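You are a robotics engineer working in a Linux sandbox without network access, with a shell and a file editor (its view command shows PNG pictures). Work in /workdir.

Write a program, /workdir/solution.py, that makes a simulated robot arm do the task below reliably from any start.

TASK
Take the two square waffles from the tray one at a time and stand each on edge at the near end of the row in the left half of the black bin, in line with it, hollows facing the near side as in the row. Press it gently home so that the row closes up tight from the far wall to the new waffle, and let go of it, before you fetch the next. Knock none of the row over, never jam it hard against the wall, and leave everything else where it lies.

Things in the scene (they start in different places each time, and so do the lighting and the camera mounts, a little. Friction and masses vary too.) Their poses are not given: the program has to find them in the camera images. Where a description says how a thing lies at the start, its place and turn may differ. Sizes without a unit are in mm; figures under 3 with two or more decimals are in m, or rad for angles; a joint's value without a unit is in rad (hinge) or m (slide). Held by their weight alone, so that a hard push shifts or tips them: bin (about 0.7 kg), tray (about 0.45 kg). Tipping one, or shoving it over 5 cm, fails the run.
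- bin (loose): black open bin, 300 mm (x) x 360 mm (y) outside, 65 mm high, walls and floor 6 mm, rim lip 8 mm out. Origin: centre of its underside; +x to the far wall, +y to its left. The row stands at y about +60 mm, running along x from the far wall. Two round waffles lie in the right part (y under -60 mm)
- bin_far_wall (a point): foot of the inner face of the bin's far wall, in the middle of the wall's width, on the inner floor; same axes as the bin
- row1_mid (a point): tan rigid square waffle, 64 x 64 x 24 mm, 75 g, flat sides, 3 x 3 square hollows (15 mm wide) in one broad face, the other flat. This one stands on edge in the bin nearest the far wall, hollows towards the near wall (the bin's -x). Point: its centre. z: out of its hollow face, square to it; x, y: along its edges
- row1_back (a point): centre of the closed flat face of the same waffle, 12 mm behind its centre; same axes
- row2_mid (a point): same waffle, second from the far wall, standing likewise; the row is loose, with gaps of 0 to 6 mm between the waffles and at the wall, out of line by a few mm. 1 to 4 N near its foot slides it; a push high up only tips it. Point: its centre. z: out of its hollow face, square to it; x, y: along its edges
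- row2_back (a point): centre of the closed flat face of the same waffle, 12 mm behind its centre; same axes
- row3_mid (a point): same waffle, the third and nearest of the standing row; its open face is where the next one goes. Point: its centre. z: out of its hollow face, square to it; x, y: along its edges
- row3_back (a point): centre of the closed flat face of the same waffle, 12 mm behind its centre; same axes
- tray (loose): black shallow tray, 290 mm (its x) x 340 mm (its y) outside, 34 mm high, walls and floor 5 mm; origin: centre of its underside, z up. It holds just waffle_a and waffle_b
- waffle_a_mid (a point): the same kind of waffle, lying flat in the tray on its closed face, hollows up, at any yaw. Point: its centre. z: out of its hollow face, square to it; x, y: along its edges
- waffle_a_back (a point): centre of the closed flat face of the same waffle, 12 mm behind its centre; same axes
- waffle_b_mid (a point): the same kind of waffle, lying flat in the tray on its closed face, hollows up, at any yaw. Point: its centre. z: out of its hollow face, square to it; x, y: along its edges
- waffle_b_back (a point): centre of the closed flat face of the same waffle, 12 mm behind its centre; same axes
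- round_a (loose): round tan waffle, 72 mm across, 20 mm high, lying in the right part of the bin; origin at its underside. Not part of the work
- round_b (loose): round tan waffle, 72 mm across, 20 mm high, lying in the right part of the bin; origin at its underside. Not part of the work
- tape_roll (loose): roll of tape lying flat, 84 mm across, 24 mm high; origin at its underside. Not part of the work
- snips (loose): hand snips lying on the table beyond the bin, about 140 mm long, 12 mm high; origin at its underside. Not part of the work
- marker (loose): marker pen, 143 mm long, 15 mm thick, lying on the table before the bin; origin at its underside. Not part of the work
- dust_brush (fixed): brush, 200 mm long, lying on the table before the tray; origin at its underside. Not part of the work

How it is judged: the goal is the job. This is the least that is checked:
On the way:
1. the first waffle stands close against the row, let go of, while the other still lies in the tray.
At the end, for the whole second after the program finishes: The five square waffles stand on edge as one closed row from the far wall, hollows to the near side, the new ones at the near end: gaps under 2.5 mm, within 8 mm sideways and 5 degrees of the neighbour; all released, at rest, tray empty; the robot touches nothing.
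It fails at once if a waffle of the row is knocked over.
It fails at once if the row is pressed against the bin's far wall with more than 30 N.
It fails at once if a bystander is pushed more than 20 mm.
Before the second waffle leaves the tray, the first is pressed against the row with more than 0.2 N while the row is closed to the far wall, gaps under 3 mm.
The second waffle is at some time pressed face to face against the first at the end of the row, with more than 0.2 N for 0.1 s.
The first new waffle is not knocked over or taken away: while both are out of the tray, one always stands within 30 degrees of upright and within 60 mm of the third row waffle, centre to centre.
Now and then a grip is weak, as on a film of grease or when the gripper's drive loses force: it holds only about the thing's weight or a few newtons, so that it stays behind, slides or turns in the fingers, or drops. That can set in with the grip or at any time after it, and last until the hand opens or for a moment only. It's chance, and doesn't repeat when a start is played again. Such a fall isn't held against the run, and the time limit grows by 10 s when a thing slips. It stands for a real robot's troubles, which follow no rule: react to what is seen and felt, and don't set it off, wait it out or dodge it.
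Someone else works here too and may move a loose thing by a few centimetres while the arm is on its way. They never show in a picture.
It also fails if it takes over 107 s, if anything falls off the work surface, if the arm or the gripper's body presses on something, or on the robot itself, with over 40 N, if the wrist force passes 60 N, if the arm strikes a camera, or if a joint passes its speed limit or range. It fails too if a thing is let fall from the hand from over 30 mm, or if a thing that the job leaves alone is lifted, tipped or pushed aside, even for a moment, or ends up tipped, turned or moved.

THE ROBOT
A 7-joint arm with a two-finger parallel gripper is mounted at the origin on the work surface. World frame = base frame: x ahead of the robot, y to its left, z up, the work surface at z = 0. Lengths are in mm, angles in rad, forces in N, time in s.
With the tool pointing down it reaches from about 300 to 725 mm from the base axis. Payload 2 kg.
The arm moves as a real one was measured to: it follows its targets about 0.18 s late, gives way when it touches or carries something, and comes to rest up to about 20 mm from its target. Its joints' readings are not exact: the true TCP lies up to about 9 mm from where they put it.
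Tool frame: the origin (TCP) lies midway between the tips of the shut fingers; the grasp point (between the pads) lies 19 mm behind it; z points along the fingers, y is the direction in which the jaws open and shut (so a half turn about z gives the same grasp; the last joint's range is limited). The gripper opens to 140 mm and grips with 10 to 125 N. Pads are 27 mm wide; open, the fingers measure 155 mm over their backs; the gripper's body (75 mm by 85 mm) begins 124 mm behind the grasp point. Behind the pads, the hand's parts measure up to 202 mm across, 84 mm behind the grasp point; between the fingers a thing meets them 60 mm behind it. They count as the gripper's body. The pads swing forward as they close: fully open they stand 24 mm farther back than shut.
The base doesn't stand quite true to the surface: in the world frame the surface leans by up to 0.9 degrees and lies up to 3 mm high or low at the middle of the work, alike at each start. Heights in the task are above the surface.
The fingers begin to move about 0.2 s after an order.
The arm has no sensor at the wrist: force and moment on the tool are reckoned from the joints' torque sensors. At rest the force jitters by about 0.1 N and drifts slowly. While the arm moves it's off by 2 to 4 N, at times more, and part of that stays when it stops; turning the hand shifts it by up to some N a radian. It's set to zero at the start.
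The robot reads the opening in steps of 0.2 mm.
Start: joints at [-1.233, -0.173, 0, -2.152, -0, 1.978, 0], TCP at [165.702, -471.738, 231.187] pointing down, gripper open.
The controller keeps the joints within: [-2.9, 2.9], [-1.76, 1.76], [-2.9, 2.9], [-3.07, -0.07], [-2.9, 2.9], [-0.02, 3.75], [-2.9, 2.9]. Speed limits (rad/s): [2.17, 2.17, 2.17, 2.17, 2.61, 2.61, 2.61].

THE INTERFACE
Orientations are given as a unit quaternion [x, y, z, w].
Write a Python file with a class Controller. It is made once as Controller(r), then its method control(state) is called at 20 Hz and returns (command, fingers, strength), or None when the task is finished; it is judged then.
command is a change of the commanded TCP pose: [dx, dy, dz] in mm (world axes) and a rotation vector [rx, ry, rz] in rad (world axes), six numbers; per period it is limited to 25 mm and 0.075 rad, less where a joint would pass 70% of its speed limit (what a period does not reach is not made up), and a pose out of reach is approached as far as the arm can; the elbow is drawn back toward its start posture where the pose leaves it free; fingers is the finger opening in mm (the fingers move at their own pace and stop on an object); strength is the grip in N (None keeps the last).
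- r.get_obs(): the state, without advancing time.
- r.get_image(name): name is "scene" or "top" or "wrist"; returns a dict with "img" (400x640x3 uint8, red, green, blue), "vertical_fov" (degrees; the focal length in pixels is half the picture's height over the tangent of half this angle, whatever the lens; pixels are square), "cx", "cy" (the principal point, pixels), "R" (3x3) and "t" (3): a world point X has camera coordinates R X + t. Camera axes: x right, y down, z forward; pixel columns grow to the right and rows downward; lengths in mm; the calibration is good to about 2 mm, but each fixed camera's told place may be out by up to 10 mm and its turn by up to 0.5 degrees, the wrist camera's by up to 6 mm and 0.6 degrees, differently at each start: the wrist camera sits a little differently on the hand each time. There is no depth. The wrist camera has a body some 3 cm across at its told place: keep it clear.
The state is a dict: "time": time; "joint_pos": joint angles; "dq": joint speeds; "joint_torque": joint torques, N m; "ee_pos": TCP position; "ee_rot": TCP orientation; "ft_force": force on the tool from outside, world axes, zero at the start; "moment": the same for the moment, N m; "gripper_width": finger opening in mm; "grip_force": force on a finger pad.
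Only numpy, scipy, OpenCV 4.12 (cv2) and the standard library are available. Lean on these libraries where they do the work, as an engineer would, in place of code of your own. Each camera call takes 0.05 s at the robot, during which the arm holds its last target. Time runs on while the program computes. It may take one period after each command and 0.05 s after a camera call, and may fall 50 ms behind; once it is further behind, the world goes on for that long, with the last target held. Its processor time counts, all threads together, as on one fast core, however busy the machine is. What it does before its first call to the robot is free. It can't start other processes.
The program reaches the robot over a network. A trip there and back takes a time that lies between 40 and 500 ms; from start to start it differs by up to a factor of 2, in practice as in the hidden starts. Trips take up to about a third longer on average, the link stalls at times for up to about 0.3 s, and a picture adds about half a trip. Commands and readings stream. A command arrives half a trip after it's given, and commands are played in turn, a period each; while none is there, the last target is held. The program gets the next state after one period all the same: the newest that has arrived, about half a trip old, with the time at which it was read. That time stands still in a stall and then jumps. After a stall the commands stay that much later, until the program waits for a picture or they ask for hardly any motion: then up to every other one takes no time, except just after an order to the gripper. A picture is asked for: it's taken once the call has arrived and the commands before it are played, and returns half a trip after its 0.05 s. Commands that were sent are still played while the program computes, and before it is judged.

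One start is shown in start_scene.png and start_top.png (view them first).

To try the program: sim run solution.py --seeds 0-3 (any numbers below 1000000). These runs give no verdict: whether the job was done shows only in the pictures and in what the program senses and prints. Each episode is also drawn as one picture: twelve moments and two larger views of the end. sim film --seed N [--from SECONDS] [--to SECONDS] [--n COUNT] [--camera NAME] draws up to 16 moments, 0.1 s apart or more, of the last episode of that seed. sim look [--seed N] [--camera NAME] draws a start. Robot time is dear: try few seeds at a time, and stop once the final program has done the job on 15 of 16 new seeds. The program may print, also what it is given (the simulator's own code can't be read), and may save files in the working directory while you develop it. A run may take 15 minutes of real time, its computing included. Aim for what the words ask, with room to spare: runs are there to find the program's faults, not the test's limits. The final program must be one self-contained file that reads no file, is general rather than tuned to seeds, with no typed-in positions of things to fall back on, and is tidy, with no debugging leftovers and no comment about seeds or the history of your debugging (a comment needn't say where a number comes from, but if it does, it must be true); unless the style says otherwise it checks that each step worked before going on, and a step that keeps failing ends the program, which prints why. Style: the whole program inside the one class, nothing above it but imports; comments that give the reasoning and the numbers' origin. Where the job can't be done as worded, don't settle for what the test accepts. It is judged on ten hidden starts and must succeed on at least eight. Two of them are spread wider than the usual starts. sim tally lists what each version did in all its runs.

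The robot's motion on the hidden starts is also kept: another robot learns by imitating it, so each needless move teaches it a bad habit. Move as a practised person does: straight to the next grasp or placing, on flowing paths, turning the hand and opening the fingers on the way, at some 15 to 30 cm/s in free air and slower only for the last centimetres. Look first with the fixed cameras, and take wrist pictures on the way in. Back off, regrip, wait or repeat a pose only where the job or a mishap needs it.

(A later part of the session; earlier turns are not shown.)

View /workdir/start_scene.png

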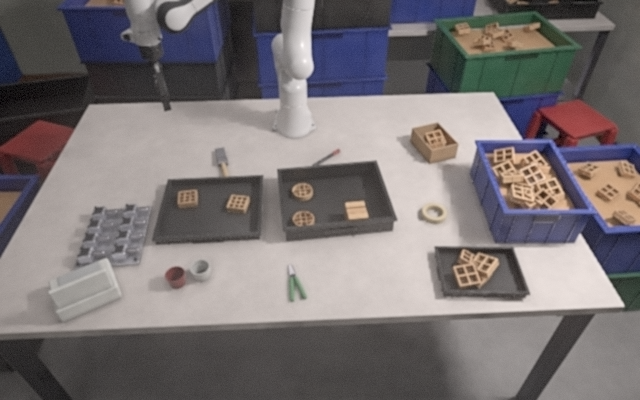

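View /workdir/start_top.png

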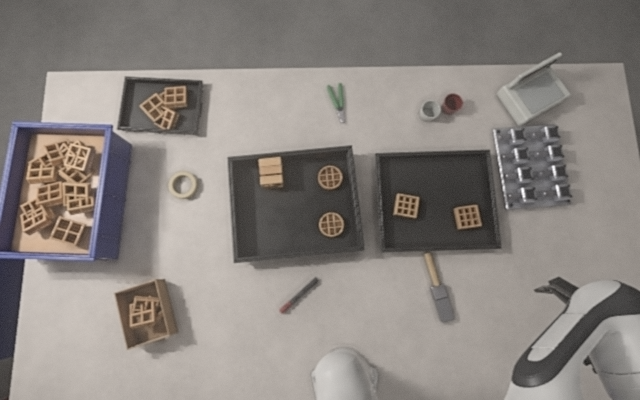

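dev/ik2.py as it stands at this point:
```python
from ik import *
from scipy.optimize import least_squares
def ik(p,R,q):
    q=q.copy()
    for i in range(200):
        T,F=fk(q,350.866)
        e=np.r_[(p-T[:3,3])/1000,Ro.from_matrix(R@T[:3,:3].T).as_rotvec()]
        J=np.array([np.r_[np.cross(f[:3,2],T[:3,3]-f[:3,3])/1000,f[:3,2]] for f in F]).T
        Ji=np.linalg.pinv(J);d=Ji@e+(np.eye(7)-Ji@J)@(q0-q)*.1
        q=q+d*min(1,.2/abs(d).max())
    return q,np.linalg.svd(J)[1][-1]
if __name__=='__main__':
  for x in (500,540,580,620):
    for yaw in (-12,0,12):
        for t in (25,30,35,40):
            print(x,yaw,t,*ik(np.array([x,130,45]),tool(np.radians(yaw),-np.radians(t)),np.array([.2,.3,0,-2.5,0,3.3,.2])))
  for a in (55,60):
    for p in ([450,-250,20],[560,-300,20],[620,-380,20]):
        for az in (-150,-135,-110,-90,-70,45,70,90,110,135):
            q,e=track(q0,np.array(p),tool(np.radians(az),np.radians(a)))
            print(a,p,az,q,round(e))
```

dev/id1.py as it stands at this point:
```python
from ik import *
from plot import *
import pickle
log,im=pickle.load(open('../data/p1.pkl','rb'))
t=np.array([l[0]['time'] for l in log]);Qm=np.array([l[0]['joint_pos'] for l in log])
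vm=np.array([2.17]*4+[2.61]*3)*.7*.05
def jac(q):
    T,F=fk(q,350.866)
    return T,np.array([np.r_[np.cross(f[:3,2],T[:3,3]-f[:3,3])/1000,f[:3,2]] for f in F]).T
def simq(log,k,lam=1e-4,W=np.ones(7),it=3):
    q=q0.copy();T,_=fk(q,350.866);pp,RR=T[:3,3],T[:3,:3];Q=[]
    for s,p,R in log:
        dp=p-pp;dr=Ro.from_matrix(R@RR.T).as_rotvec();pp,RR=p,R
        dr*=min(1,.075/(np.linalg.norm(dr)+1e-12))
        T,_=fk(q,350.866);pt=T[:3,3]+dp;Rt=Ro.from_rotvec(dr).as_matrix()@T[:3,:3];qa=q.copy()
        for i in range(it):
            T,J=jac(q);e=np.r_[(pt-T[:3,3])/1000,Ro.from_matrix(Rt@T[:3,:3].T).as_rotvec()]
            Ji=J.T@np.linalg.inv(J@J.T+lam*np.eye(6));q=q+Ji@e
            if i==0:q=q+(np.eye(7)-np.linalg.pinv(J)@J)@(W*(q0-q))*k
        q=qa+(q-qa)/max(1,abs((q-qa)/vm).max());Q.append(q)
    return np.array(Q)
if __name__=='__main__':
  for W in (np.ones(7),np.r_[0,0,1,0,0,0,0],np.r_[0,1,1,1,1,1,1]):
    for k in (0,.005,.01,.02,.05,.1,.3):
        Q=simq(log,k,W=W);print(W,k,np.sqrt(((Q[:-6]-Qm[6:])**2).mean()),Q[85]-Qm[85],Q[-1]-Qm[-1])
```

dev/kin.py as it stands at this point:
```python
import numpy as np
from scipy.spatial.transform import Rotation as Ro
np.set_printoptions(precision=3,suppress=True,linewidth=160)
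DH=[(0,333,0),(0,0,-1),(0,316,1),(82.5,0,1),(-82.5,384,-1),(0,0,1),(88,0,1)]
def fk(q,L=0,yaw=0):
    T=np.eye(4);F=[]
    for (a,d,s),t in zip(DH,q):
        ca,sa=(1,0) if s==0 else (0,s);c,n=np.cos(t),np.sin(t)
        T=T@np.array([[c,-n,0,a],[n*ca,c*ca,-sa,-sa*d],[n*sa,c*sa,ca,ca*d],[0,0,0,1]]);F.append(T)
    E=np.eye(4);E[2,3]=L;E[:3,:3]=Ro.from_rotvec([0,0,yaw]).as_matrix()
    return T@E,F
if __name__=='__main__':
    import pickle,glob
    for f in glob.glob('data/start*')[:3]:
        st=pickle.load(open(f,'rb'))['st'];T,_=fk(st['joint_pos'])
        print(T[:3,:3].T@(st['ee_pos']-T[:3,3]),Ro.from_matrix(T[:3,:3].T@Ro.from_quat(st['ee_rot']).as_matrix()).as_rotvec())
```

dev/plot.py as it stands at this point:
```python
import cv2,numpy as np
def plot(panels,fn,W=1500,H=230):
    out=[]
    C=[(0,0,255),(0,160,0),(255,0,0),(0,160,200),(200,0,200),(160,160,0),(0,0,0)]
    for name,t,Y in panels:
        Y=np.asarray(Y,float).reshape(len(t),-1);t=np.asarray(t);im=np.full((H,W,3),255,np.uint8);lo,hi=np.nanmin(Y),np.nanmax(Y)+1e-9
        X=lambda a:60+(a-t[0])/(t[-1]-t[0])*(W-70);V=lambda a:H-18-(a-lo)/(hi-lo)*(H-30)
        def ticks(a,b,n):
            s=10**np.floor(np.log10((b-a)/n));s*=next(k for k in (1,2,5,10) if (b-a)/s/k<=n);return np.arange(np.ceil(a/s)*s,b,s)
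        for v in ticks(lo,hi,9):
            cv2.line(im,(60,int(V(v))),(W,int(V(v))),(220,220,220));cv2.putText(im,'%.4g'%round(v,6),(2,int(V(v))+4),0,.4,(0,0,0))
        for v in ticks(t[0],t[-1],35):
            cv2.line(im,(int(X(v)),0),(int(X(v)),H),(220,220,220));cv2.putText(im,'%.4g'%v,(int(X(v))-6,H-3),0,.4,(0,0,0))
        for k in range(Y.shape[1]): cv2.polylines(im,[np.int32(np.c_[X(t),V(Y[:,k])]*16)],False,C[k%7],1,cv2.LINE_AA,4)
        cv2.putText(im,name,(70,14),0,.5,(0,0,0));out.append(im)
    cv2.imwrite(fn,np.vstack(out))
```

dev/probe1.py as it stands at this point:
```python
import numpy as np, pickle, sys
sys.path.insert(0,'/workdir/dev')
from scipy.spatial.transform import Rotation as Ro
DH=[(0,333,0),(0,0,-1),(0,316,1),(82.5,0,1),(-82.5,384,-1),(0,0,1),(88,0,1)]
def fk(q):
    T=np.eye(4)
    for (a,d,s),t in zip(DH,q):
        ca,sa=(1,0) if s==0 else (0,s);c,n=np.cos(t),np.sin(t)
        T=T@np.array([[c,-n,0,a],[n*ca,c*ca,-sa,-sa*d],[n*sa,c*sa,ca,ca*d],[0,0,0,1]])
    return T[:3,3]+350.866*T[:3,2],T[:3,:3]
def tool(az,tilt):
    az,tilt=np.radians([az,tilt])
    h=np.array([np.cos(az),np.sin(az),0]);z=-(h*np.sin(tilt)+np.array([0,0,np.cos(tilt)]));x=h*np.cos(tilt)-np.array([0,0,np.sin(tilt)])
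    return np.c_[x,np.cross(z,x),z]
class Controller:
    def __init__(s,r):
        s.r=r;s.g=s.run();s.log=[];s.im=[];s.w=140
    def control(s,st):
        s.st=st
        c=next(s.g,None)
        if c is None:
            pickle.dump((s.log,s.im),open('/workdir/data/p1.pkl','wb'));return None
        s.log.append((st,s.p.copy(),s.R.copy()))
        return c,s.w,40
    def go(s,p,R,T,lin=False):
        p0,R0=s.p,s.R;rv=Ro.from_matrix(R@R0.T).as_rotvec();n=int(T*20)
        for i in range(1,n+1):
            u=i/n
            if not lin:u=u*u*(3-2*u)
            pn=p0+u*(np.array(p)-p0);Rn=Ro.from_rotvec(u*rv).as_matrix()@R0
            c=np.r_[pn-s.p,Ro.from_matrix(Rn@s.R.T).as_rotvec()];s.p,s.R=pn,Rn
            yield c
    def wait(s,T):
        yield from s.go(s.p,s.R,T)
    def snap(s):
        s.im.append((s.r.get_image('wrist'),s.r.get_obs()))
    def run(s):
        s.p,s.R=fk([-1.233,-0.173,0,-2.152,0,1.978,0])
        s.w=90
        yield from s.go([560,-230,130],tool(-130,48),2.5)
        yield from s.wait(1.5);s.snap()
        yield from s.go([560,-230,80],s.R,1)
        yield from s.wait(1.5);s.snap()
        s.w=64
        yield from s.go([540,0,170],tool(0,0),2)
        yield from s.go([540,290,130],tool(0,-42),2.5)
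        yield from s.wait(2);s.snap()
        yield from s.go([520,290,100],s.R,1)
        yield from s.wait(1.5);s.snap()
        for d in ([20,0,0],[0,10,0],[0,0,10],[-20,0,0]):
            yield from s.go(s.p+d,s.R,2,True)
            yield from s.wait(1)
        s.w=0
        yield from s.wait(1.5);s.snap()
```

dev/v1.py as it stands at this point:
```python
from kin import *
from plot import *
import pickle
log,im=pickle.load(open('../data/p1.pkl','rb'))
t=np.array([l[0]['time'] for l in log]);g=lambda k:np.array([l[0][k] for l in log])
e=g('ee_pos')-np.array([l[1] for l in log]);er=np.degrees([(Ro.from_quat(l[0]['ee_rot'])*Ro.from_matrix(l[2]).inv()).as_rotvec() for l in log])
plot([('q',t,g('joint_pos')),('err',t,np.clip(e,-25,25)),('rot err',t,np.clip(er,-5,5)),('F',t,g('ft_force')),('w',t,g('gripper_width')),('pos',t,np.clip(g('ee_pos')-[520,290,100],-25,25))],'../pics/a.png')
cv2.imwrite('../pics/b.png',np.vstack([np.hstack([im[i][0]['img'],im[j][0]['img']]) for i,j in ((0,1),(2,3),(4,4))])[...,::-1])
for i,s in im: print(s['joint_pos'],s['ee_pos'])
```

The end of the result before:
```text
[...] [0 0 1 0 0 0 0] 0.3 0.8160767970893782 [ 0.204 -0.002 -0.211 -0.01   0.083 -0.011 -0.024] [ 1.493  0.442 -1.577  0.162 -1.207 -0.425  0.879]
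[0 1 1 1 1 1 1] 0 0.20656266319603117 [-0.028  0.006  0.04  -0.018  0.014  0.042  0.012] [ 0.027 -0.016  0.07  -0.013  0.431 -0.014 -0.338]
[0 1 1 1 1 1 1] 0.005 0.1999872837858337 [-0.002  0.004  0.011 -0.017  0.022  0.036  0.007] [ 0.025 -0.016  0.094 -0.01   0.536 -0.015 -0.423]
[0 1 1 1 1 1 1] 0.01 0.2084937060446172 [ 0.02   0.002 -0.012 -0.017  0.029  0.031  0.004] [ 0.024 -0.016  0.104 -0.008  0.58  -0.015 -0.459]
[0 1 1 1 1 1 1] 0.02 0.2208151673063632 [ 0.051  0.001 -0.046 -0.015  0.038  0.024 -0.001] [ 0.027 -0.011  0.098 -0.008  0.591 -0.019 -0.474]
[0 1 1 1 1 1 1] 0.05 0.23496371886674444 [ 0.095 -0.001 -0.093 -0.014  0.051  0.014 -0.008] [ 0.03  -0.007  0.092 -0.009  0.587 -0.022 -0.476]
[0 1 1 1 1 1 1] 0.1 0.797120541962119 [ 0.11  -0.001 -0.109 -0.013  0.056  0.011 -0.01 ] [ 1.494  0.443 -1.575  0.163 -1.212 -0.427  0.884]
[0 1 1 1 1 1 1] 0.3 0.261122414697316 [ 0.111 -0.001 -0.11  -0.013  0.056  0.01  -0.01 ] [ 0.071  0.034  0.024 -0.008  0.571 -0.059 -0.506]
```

```bash
cd /workdir/dev; python - <<'E'
s=open('probe1.py').read()
s=s[:s.index('    def run(s):')].replace('p1.pkl','p2.pkl')+'''    def jgo(s,qa,qb,T):
        n=int(T*20);qa=np.array(qa);qb=np.array(qb)
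        for i in range(1,n+1):
            u=i/n;u=u*u*(3-2*u)
            pn,Rn=fk(qa+u*(qb-qa));pn[2]+=60*np.sin(np.pi*u)
            c=np.r_[pn-s.p,Ro.from_matrix(Rn@s.R.T).as_rotvec()];s.p,s.R=pn,Rn
            yield c
    def wander(s,n):
        rng=np.random.default_rng(n);p,R=s.p.copy(),s.R.copy()
        for i in range(n):
            yield from s.go(p+rng.uniform(-30,30,3)+[0,0,25],Ro.from_rotvec(rng.normal(0,.03,3)*(i%2)).as_matrix()@R,rng.uniform(.7,2))
            yield from s.wait(.6)
            if i%2: s.snap()
        yield from s.go(p,R,1)
    def run(s):
        qs=[-1.233,-0.173,0,-2.152,0,1.978,0]
        s.p,s.R=fk(qs);s.snap()
        s.w=90
        yield from s.jgo(qs,QA,2.5)
        yield from s.wait(1);s.snap()
        yield from s.wander(7)
        s.w=64
        yield from s.jgo(QA,QB,3.2)
        yield from s.wait(1.5);s.snap()
        yield from s.wander(8)
        yield from s.jgo(QB,QC,3)
        yield from s.wait(1);s.snap()
        yield from s.wander(4)
        yield from s.jgo(QC,QB,3)
        yield from s.wait(1.5);s.snap()
'''
from ik2 import *
def ik3(p,R,q,q3):
    from scipy.optimize import least_squares
    def f(q):
        T,_=fk(q,350.866);return np.r_[(p-T[:3,3])/1000,Ro.from_matrix(R@T[:3,:3].T).as_rotvec(),q[2]-q3]
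    return least_squares(f,q).x
QA=ik3(np.array([560,-150,80]),tool(np.radians(80),np.radians(48)),np.array([-.4,.5,.3,-2,-1.3,2,-.7]),.3)
QB=ik3(np.array([510,225,105]),tool(np.radians(-4),np.radians(-42)),np.array([-.2,.2,.6,-2.4,-1.7,2.6,2.2]),.5)
QC=ik3(np.array([480,-380,80]),tool(np.radians(-140),np.radians(48)),np.array([-1,.5,.3,-2,.9,2,.7]),.3)
print(QA,QB,QC)
open('probe2.py','w').write(s+'QA,QB,QC=%r\n'%([QA.tolist(),QB.tolist(),QC.tolist()],))
E
cd ..; sim run dev/probe2.py --seeds 0; cd dev; sed -i 's/p1.pkl/p2.pkl/; s/,(.pos.,t,np.clip.*25))\]/]/; s/((0,1),(2,3),(4,4))/((1,2),(4,5),(6,7),(10,11))/' v1.py; python v1.py
```

View /workdir/pics/a.png

View /workdir/pics/b.png

```text
[-0.124  0.486  0.3   -1.891 -0.952  1.81  -0.719] [-0.014 -0.117  0.5   -2.614 -1.606  2.827  2.074] [-1.321  0.487  0.3   -1.915  0.792  2.051  0.9  ]
seed 0: ran (62.72 s, 0.11 s of it while the program computed)
  peaks (forces smoothed over 0.04 s; joint_speed as a share of its limit): {'wrist_N': 1.33, 'joint_speed': 0.52}
seed 0 drawn, picture: /workdir/pics/film_8_0.png
1 run
[-1.233 -0.167 -0.    -2.151 -0.     1.978  0.   ] [ 165.572 -471.52   228.443]
[ 0.016  0.497  0.137 -1.873 -0.879  1.838 -0.701] [ 556.392 -151.921   73.068]
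[ 0.276  0.491 -0.131 -1.802 -0.727  1.841 -0.823] [ 572.623 -133.923  101.664]
[ 0.326  0.488 -0.205 -1.882 -0.691  1.88  -0.774] [ 540.085 -145.078   78.563]
[ 0.336  0.423 -0.258 -1.9   -0.744  1.888 -0.835] [ 552.367 -176.742  118.537]
[ 0.535 -0.071 -0.053 -2.598 -1.679  2.78   2.144] [514.812 223.268  96.854]
[ 0.488 -0.19  -0.084 -2.671 -1.695  2.849  2.105] [506.401 202.467 121.403]
[ 0.504 -0.165 -0.026 -2.674 -1.66   2.81   2.111] [491.66  221.564 108.337]
[ 0.505 -0.191  0.009 -2.653 -1.561  2.761  1.991] [504.32  228.645 133.115]
[ 0.49  -0.182 -0.017 -2.668 -1.679  2.824  2.058] [497.114 226.734 120.459]
[-0.983  0.455 -0.076 -1.938  0.964  1.975  0.851] [ 478.208 -375.749   76.398]
[-1.195  0.38   0.158 -1.979  0.826  1.99   0.974] [ 465.395 -360.619  102.59 ]
[-1.258  0.519  0.256 -1.888  0.865  2.029  0.926] [ 503.284 -370.162   79.889]
[ 0.161 -0.086  0.313 -2.602 -1.673  2.828  2.158] [511.582 227.173  98.862]
```

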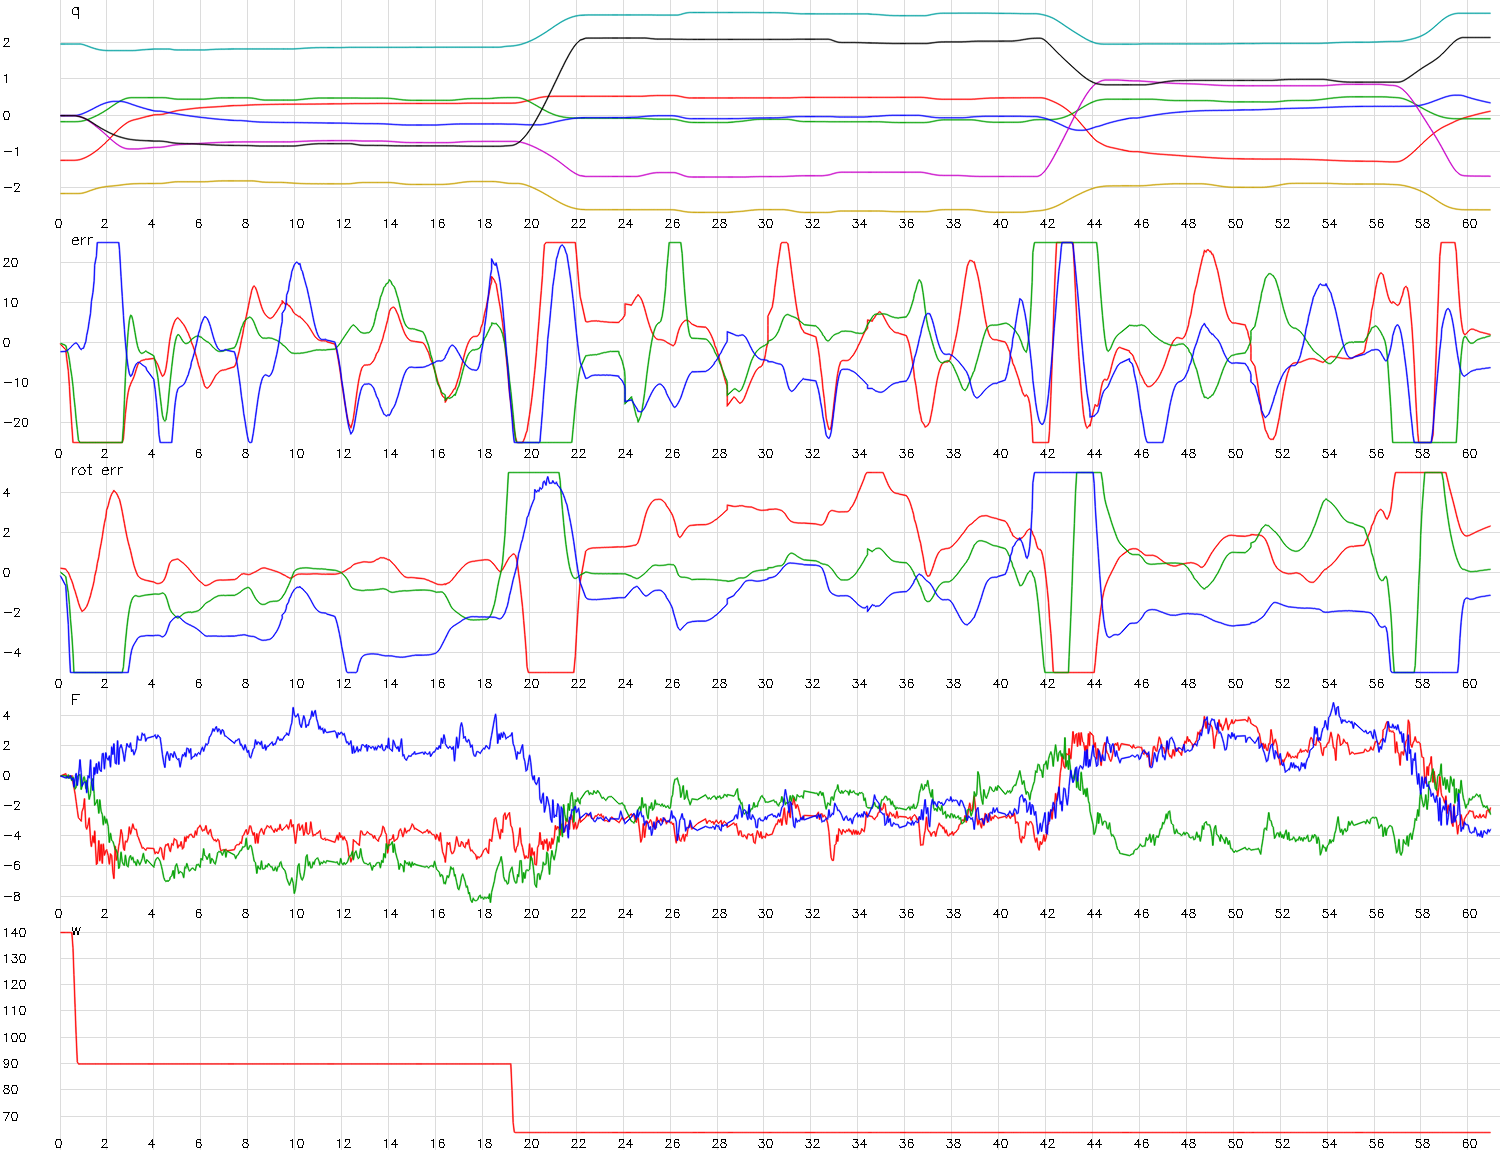

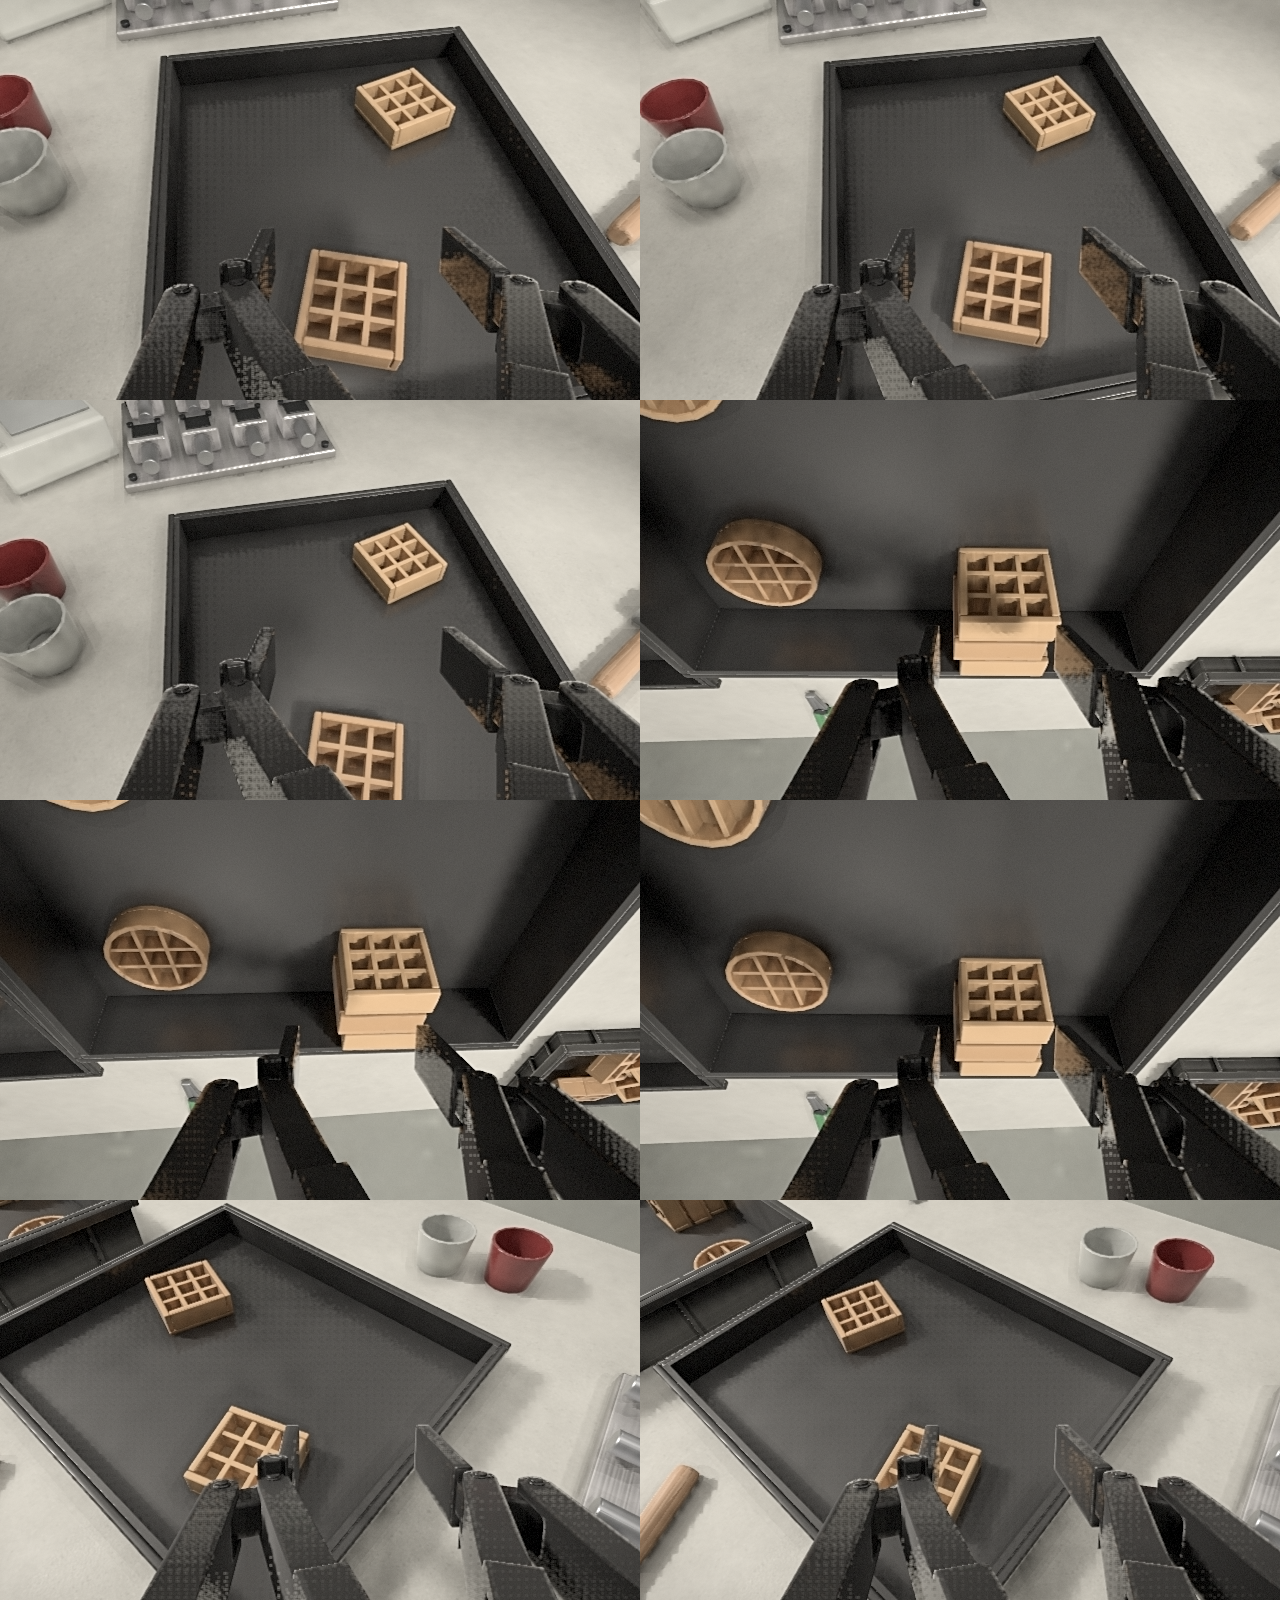

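```bash
cd /workdir/dev; cat > id2.py <<'E'
from id1 import *
log,im=pickle.load(open('../data/p2.pkl','rb'))
t=np.array([l[0]['time'] for l in log]);Qm=np.array([l[0]['joint_pos'] for l in log])
best=[]
for W in ([0,1,1,1,1,1,0],[0,0,1,0,1,0,0],[0,1,1,1,.5,1,0]):
    for k in (.01,.02,.03,.05):
        Q=simq(log,k,W=np.array(W),lam=1e-6);print(W,k,np.sqrt(((Q[:-6]-Qm[6:])**2).mean(0)))
print(np.round(np.diff(t[:100]),3))
E
python id2.py
```

```text
[0, 1, 1, 1, 1, 1, 0] 0.01 [0.136 0.04  0.152 0.036 0.067 0.047 0.053]
[0, 1, 1, 1, 1, 1, 0] 0.02 [0.043 0.039 0.046 0.036 0.041 0.032 0.047]
[0, 1, 1, 1, 1, 1, 0] 0.03 [0.023 0.038 0.016 0.036 0.037 0.03  0.048]
[0, 1, 1, 1, 1, 1, 0] 0.05 [0.068 0.037 0.068 0.036 0.042 0.031 0.051]
[0, 0, 1, 0, 1, 0, 0] 0.01 [0.159 0.04  0.177 0.036 0.073 0.05  0.055]
[0, 0, 1, 0, 1, 0, 0] 0.02 [0.078 0.039 0.081 0.036 0.043 0.033 0.048]
[0, 0, 1, 0, 1, 0, 0] 0.03 [0.07  0.037 0.068 0.036 0.037 0.03  0.048]
[0, 0, 1, 0, 1, 0, 0] 0.05 [0.097 0.036 0.098 0.036 0.043 0.033 0.051]
[0, 1, 1, 1, 0.5, 1, 0] 0.01 [0.181 0.04  0.203 0.036 0.083 0.056 0.058]
[0, 1, 1, 1, 0.5, 1, 0] 0.02 [0.096 0.04  0.106 0.036 0.054 0.038 0.05 ]
[0, 1, 1, 1, 0.5, 1, 0] 0.03 [0.068 0.039 0.071 0.036 0.046 0.032 0.049]
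[0, 1, 1, 1, 0.5, 1, 0] 0.05 [0.076 0.039 0.074 0.035 0.043 0.029 0.05 ]
[0.225 0.042 0.067 0.05  0.042 0.058 0.05  0.042 0.05  0.042 0.05  0.05  0.067 0.05  0.033 0.067 0.042 0.058 0.033 0.058 0.05  0.058 0.033 0.067 0.05  0.025
 0.075 0.033 0.067 0.042 0.058 0.05  0.042 0.05  0.058 0.033 0.067 0.05  0.05  0.05  0.05  0.042 0.058 0.05  0.05  0.05  0.033 0.067 0.05  0.05  0.042 0.042
 0.067 0.05  0.05  0.05  0.05  0.05  0.05  0.042 0.058 0.05  0.033 0.058 0.058 0.05  0.05  0.05  0.05  0.05  0.292 0.058 0.058 0.058 0.05  0.05  0.05  0.042
 0.058 0.05  0.042 0.058 0.033 0.067 0.033 0.058 0.058 0.05  0.042 0.058 0.05  0.042 0.058 0.042 0.058 0.05  0.05  0.042 0.042]
```

```bash
cd /workdir/dev; cat > id3.py <<'E'
from id1 import *
log,im=pickle.load(open('../data/p2.pkl','rb'))
t=np.array([l[0]['time'] for l in log]);Qm=np.array([l[0]['joint_pos'] for l in log]);dQ=np.array([l[0]['dq'] for l in log])
Q=simq(log,.03,W=np.array([0,1,1,1,1,1,0]),lam=1e-6)
Qd=np.array([np.interp(t-.2,t,Q[:,j]) for j in range(7)]).T
pickle.dump((t,Q,Qm,dQ),open('../data/id.pkl','wb'))
plot([('j%d err red, dq*.2 green'%(j+1),t,np.c_[np.clip(Qd-Qm,-.08,.08)[:,j],np.clip(dQ[:,j]*.2,-.08,.08)]) for j in range(7)],'../pics/a.png',H=200)
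E
python id3.py
```

View /workdir/pics/a.png

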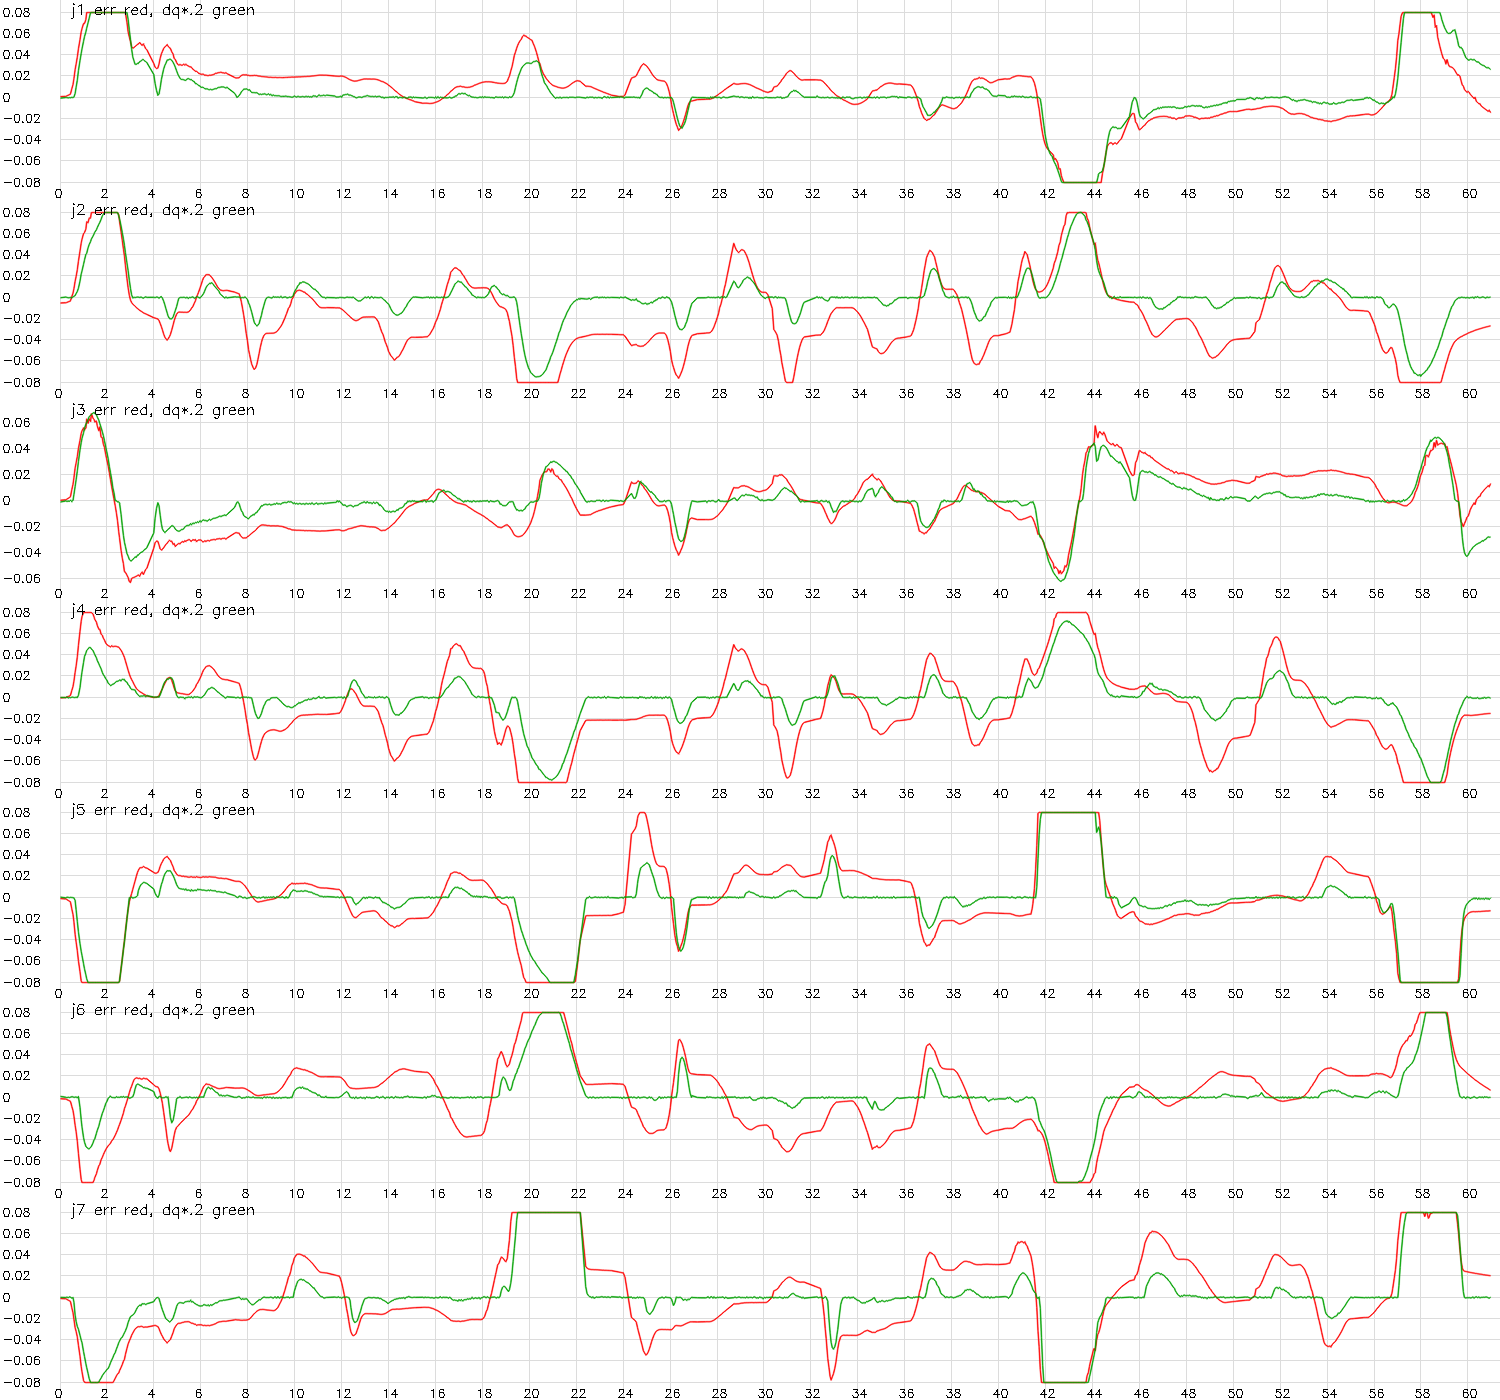

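```bash
cd /workdir/dev; cat > id4.py <<'E'
from kin import *
import pickle
from scipy.optimize import least_squares
t,Q,Qm,dQ=pickle.load(open('../data/id.pkl','rb'))
ok=np.ones(len(t),bool)
for i in np.where(np.diff(t)>.12)[0]: ok[max(0,i-2):i+8]=False
ok[-60:]=False
Kq=np.array([40,30,50,25,35,25,10.])
ddq=np.gradient(dQ,t,axis=0)
def jac(q,L):
    T,F=fk(q,L);return np.array([np.r_[np.cross(f[:3,2],T[:3,3]-f[:3,3])/1000,f[:3,2]] for f in F]).T
for L in (107,200,351):
  J=np.array([jac(q,L) for q in Qm]);A=np.einsum('nki,nkj->nij',J[:,:3],J[:,:3]);B=np.einsum('nki,nkj->nij',J[:,3:],J[:,3:])
  for dl in (.12,.2,.26):
    e=np.array([np.interp(t-dl,t,Q[:,j]) for j in range(7)]).T-Qm
    mv=lambda M,v:np.einsum('nij,nj->ni',M,v)
    rows=[];y=[];jj=[]
    for j in range(7):
        m=ok&(abs(dQ[:,j])>.015)&(abs(dQ).max(1)<.35);I=np.eye(7)[j]
        rows.append(np.c_[-mv(A,e)[m,j],-mv(B,e)[m,j],mv(A,dQ)[m,j],mv(B,dQ)[m,j],np.outer(dQ[m,j],I),np.outer(np.sign(dQ[m,j]),I),np.outer(np.ones(m.sum()),I),np.outer(ddq[m,j],I)]);y.append(Kq[j]*e[m,j])
    X=np.vstack(rows);y=np.concatenate(y)
    for name,fix in (('free',None),('400',(400,15)),('750',(750,15))):
        if fix: 
            c=np.r_[fix,np.linalg.lstsq(X[:,2:],y-X[:,:2]@fix,rcond=None)[0]]
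        else:c=np.linalg.lstsq(X,y,rcond=None)[0]
        print(L,dl,name,'rms %.3f'%np.std(X@c-y),c[:4],'D',c[4:11].round(1),'f',c[11:18].round(2),'b',c[18:25].round(2))
E
python id4.py
```

```text
 ** On entry to DLASCL parameter number  4 had an illegal value
 ** On entry to DLASCL parameter number  4 had an illegal value
numpy/lib/_function_base_impl.py:1309: RuntimeWarning: divide by zero encountered in divide
  a = -(dx2) / (dx1 * (dx1 + dx2))
numpy/lib/_function_base_impl.py:1309: RuntimeWarning: invalid value encountered in divide
  a = -(dx2) / (dx1 * (dx1 + dx2))
numpy/lib/_function_base_impl.py:1310: RuntimeWarning: divide by zero encountered in divide
  b = (dx2 - dx1) / (dx1 * dx2)
numpy/lib/_function_base_impl.py:1310: RuntimeWarning: invalid value encountered in divide
  b = (dx2 - dx1) / (dx1 * dx2)
numpy/lib/_function_base_impl.py:1311: RuntimeWarning: divide by zero encountered in divide
  c = dx1 / (dx2 * (dx1 + dx2))
numpy/lib/_function_base_impl.py:1311: RuntimeWarning: invalid value encountered in divide
  c = dx1 / (dx2 * (dx1 + dx2))
numpy/lib/_function_base_impl.py:1317: RuntimeWarning: invalid value encountered in add
  out[tuple(slice1)] = a * f[tuple(slice2)] + b * f[tuple(slice3)] \
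Traceback (most recent call last):
  File "/workdir/dev/id4.py", line 25, in <module>
    else:c=np.linalg.lstsq(X,y,rcond=None)[0]
           ~~~~~~~~~~~~~~~^^^^^^^^^^^^^^^^
numpy.linalg.LinAlgError: SVD did not converge in Linear Least Squares
```

```bash
cd /workdir/dev; sed -i 's/np.gradient(dQ,t,axis=0)/np.gradient(dQ,.05,axis=0)/' id4.py; python id4.py
```

```text
107 0.12 free rms 0.235 [  8.073   0.69  -12.071   1.089] D [12.   8.7 14.2  9.6  8.7  5.5  1.9] f [0.48 0.69 0.55 0.48 0.54 0.63 0.28] b [ 0.09 -0.5  -0.07 -0.18  0.11 -0.17  0.06]
107 0.12 400 rms 0.601 [400.     15.     89.629   7.756] D [10.6  3.7 17.4  3.8  6.8  6.5 -0.4] f [0.73 1.59 0.61 1.37 0.62 0.77 0.6 ] b [ 0.25 -1.6   0.06  0.65  0.12 -0.13  0.16]
107 0.12 750 rms 1.022 [750.     15.    188.894   8.47 ] D [ 9.3 -0.8 18.9 -0.8  6.1  8.2 -1.3] f [0.9  2.32 0.79 2.18 0.6  0.63 0.64] b [ 0.44 -2.5   0.18  1.3   0.14 -0.06  0.16]
107 0.2 free rms 0.213 [39.512  2.245 -4.913  1.051] D [ 9.   7.7 10.5  8.5  6.6  4.6  1.6] f [0.49 0.69 0.57 0.49 0.53 0.63 0.29] b [ 0.09 -0.6  -0.07 -0.13  0.12 -0.18  0.06]
107 0.2 400 rms 0.407 [400.     15.     69.321   4.613] D [ 6.9  4.6 11.9  5.5  6.   5.7  0.8] f [0.72 1.42 0.67 1.16 0.56 0.71 0.5 ] b [ 0.22 -1.64  0.04  0.61  0.13 -0.14  0.14]
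107 0.2 750 rms 0.699 [750.     15.    148.454   4.403] D [ 4.8  1.6 12.1  3.1  6.3  7.5  1.1] f [0.91 2.07 0.89 1.83 0.51 0.54 0.49] b [ 0.39 -2.56  0.13  1.24  0.13 -0.06  0.13]
107 0.26 free rms 0.208 [60.288  3.444 -2.984  0.938] D [6.6 6.8 7.5 7.7 5.  3.6 1.2] f [0.5  0.69 0.59 0.49 0.52 0.64 0.3 ] b [ 0.09 -0.67 -0.06 -0.09  0.12 -0.19  0.07]
107 0.26 400 rms 0.332 [400.     15.     51.814   2.882] D [4.3 4.8 7.9 5.9 5.  4.9 1.1] f [0.71 1.32 0.71 1.05 0.53 0.67 0.45] b [ 0.2  -1.66  0.02  0.59  0.13 -0.15  0.13]
107 0.26 750 rms 0.567 [750.     15.    114.394   2.256] D [1.9 2.5 7.4 4.6 5.7 6.6 1.9] f [0.89 1.91 0.95 1.64 0.47 0.49 0.42] b [ 0.36 -2.59  0.1   1.19  0.13 -0.07  0.12]
200 0.12 free rms 0.232 [  8.755   1.037 -12.24    1.076] D [11.9  8.6 14.2  9.8  8.5  5.1  2.1] f [0.49 0.68 0.57 0.49 0.56 0.66 0.28] b [ 0.09 -0.5  -0.08 -0.18  0.11 -0.18  0.06]
200 0.12 400 rms 0.630 [400.     15.     84.362   7.283] D [11.3  3.6 16.6  3.8  6.2  6.7  0.2] f [0.62 1.49 0.71 1.51 0.63 0.88 0.57] b [ 0.23 -1.64 -0.    0.75  0.11 -0.26  0.15]
200 0.12 750 rms 1.080 [750.     15.    178.939   7.807] D [10.8 -0.7 17.5 -1.1  5.3  9.1 -0.5] f [0.67 2.15 0.96 2.42 0.6  0.81 0.6 ] b [ 0.39 -2.57  0.07  1.48  0.12 -0.3   0.16]
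200 0.2 free rms 0.211 [27.962  2.236 -7.876  0.911] D [ 9.   7.7 10.5  8.8  6.4  4.2  1.8] f [0.49 0.65 0.59 0.48 0.54 0.66 0.28] b [ 0.09 -0.57 -0.08 -0.14  0.12 -0.2   0.06]
200 0.2 400 rms 0.451 [400.     15.     64.776   4.381] D [ 7.5  4.4 11.5  5.9  5.6  5.7  1.1] f [0.63 1.34 0.74 1.26 0.56 0.81 0.49] b [ 0.2  -1.68 -0.01  0.72  0.12 -0.26  0.13]
200 0.2 750 rms 0.776 [750.     15.    139.83    4.171] D [ 6.1  1.2 11.5  3.6  5.8  7.8  1.4] f [0.72 1.92 1.   2.   0.49 0.71 0.47] b [ 0.35 -2.64  0.05  1.43  0.11 -0.27  0.13]
200 0.26 free rms 0.207 [36.214  2.656 -7.308  0.678] D [6.7 6.9 7.5 8.  4.8 3.2 1.4] f [0.49 0.63 0.6  0.46 0.53 0.66 0.28] b [ 0.08 -0.6  -0.08 -0.13  0.12 -0.21  0.06]
200 0.26 400 rms 0.385 [400.     15.     47.695   2.765] D [4.8 4.4 7.8 6.5 4.7 4.7 1.3] f [0.63 1.24 0.76 1.13 0.52 0.77 0.45] b [ 0.19 -1.7  -0.02  0.7   0.12 -0.26  0.13]
200 0.26 750 rms 0.654 [750.     15.    106.539   2.227] D [3.  1.9 7.2 5.4 5.4 6.8 2. ] f [0.73 1.78 1.03 1.79 0.44 0.65 0.42] b [ 0.33 -2.68  0.04  1.4   0.11 -0.26  0.12]
351 0.12 free rms 0.234 [  0.295   0.915 -12.006   0.716] D [11.5  8.6 14.  10.   8.6  5.   2.5] f [0.51 0.63 0.58 0.47 0.57 0.67 0.26] b [ 0.1  -0.48 -0.08 -0.2   0.1  -0.19  0.06]
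351 0.12 400 rms 0.913 [400.     15.     81.811   6.262] D [11.1  3.3 15.6  2.2  5.9  8.1  1.5] f [0.5  1.34 0.77 1.71 0.72 1.32 0.51] b [ 0.18 -1.79 -0.09  0.99  0.05 -0.56  0.14]
351 0.12 750 rms 1.611 [750.     15.    170.665   6.317] D [11.  -1.2 15.9 -4.2  4.7 11.7  1.5] f [0.41 1.92 1.06 2.79 0.75 1.63 0.52] b [ 0.28 -2.85 -0.09  1.95  0.01 -0.84  0.14]
351 0.2 free rms 0.214 [  2.756   1.742 -10.86    0.51 ] D [ 8.7  7.9 10.3  9.1  6.5  4.1  2.2] f [0.5  0.58 0.59 0.43 0.55 0.67 0.26] b [ 0.08 -0.5  -0.08 -0.2   0.11 -0.21  0.06]
351 0.2 400 rms 0.729 [400.     15.     61.943   3.78 ] D [ 7.3  3.7 11.2  5.3  5.3  6.3  1.9] f [0.53 1.22 0.76 1.4  0.63 1.23 0.45] b [ 0.16 -1.84 -0.07  0.99  0.06 -0.52  0.13]
351 0.2 750 rms 1.286 [750.     15.    131.408   3.419] D [ 6.3  0.1 11.2  2.3  5.1  9.1  2.4] f [0.5  1.75 1.01 2.25 0.62 1.49 0.43] b [ 0.26 -2.95 -0.06  1.95  0.01 -0.75  0.12]
351 0.26 free rms 0.210 [  1.717   1.719 -10.626   0.273] D [6.5 7.1 7.3 8.3 4.9 3.  1.7] f [0.49 0.54 0.6  0.4  0.54 0.66 0.26] b [ 0.07 -0.5  -0.09 -0.21  0.12 -0.21  0.05]
351 0.26 400 rms 0.661 [400.     15.     45.213   2.351] D [4.6 3.6 8.  6.3 4.4 5.1 1.8] f [0.55 1.14 0.75 1.24 0.59 1.18 0.42] b [ 0.14 -1.87 -0.07  0.98  0.07 -0.51  0.12]
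351 0.26 750 rms 1.159 [750.     15.     98.939   1.804] D [3.1 0.5 7.7 5.  4.8 7.5 2.5] f [0.56 1.62 0.99 1.99 0.55 1.41 0.39] b [ 0.24 -3.   -0.05  1.93  0.01 -0.71  0.12]
```

```bash
cd /workdir/dev; which gcc cc; cat > id5.py <<'E'
from kin import *
import pickle
from plot import *
t,Q,Qm,dQ=pickle.load(open('../data/id.pkl','rb'))
t=t+np.arange(len(t))*1e-6
def jac(q,L):
    T,F=fk(q,L);return np.array([np.r_[np.cross(f[:3,2],T[:3,3]-f[:3,3])/1000,f[:3,2]] for f in F]).T
h=.025;ts=np.arange(0.3,t[-1]-2.5,h);qm=np.array([np.interp(ts,t,Qm[:,j]) for j in range(7)]).T
J=np.array([jac(q,107) for q in qm]);JT=np.array([jac(q,351) for q in qm])
A=np.einsum('nki,nkj->nij',J[:,:3],J[:,:3]);B=np.einsum('nki,nkj->nij',J[:,3:],J[:,3:])
Kq=np.array([40,30,50,25,35,25,10.])
# kx kr dx dr delay D7 f7 b7 m
x0=np.r_[400,15,37,2,.24,5,6,6,6,4,3,1.3,.7,1.3,.7,1.05,.53,.67,.45,.2,-1.5,0,.6,.1,-.15,.1,1]
Mi=np.array([1,1.5,1,.9,.15,.15,.1])
def sim(X):
    P=len(X);q=np.tile(qm[0],(P,1));v=np.zeros((P,7));out=[];I=np.eye(7)
    Qt=np.array([[np.interp(ts-x[4],t,Q[:,j]) for j in range(7)] for x in X])
    f=X[:,12:19];M=X[:,26:27]*Mi
    for n in range(len(ts)):
        K=np.diag(Kq)+X[:,0,None,None]*A[n]+X[:,1,None,None]*B[n]
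        D=(X[:,5:12]+M/h)[:,:,None]*I+X[:,2,None,None]*A[n]+X[:,3,None,None]*B[n]+h*K
        r=np.einsum('pij,pj->pi',K,Qt[:,:,n]-q)-X[:,19:26]+M*v/h
        for it in range(4):
            for j in range(7):
                s=r[:,j]-(D[:,j]*v).sum(1)+D[:,j,j]*v[:,j]
                v[:,j]=np.sign(s)*np.maximum(abs(s)-f[:,j],0)/D[:,j,j]
        q=q+h*v;out.append(q)
    return np.array(out).transpose(1,0,2)
vm=np.array([np.interp(ts,t,abs(dQ).max(1))]).T;w=1/(1+(vm/.3)**2)
def res(X):
    e=np.einsum('nij,pnj->pni',JT,sim(X)-qm)*np.r_[1000,1000,1000,200,200,200]
    return (e*w).reshape(len(X),-1)
sc=np.r_[100,4,10,1,.03,np.ones(7),np.ones(14)*.2,.4]
x=x0.copy()
for it in range(8):
    R=res(np.vstack([x,x+np.diag(sc)*.05]));Jx=(R[1:]-R[0]).T/.05
    print(R[0].reshape(-1,6).std(0),x.round(2))
    x=x-sc*np.linalg.solve(Jx.T@Jx+100*np.eye(len(x)),Jx.T@R[0]+20*(x-x0)/sc)
e=res(x[None]).reshape(-1,6);np.save('../data/fit.npy',x)
plot([('pos',ts,e[:,:3]),('rot deg',ts,e[:,3:]/200*57.3),('joint',ts,(sim(x[None])[0]-qm)*w)],'../pics/a.png')
E
time python id5.py
```

View /workdir/pics/a.png

```text
[1.507 1.829 1.704 0.824 0.909 0.833] [400.    15.    37.     2.     0.24   5.     6.     6.     6.     4.     3.     1.3    0.7    1.3    0.7    1.05   0.53   0.67   0.45   0.2   -1.5    0.
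   0.6    0.1   -0.15   0.1    1.  ]
[1.185 1.396 1.214 0.566 0.8   0.619] [336.35  18.53  42.29   3.09   0.25   5.14   6.19   6.83   6.52   4.6    4.03   1.68   0.68   1.14   0.93   0.91   0.6    0.77   0.49   0.21  -1.35  -0.11
   0.58   0.07  -0.26   0.15   1.28]
[1.122 1.295 1.201 0.534 0.803 0.593] [336.    20.05  34.52   2.88   0.28   5.11   6.39   7.12   6.85   4.76   4.09   1.93   0.63   1.12   0.96   0.87   0.62   0.82   0.51   0.25  -1.39  -0.13
   0.58   0.07  -0.28   0.17   1.26]
[1.108 1.243 1.207 0.534 0.811 0.589] [327.77  20.45  30.83   2.81   0.28   5.17   6.62   7.43   7.06   4.7    4.24   1.78   0.54   1.1    0.99   0.86   0.63   0.83   0.52   0.26  -1.39  -0.15
   0.58   0.07  -0.29   0.17   1.29]
[1.109 1.238 1.203 0.531 0.808 0.588] [319.52  20.38  29.14   2.78   0.28   5.3    6.8    7.58   7.13   4.67   4.35   1.69   0.53   1.08   0.97   0.84   0.63   0.83   0.52   0.26  -1.38  -0.16
   0.57   0.07  -0.29   0.17   1.29]
[1.104 1.242 1.192 0.534 0.804 0.594] [315.15  20.46  26.07   2.6    0.29   5.35   6.88   7.64   7.13   4.57   4.33   1.64   0.52   1.05   0.94   0.83   0.63   0.82   0.52   0.26  -1.38  -0.17
   0.56   0.07  -0.29   0.17   1.21]
[1.097 1.239 1.168 0.533 0.798 0.612] [319.69  20.74  22.89   2.39   0.3    5.37   6.91   7.55   7.15   4.33   4.19   1.67   0.53   1.04   0.92   0.82   0.62   0.82   0.51   0.25  -1.38  -0.16
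   0.57   0.07  -0.29   0.17   1.09]
[1.102 1.244 1.188 0.53  0.806 0.593] [309.01  20.15  24.66   2.59   0.29   5.46   7.02   7.7    7.27   4.36   4.22   1.53   0.51   1.03   0.92   0.81   0.63   0.82   0.52   0.26  -1.36  -0.16
   0.55   0.07  -0.29   0.17   1.17]
which: no gcc in (/usr/local/sbin:/usr/local/bin:/usr/sbin:/usr/bin:/sbin:/bin)
which: no cc in (/usr/local/sbin:/usr/local/bin:/usr/sbin:/usr/bin:/sbin:/bin)

real	0m21.860s
user	0m22.206s
sys	0m0.156s
```

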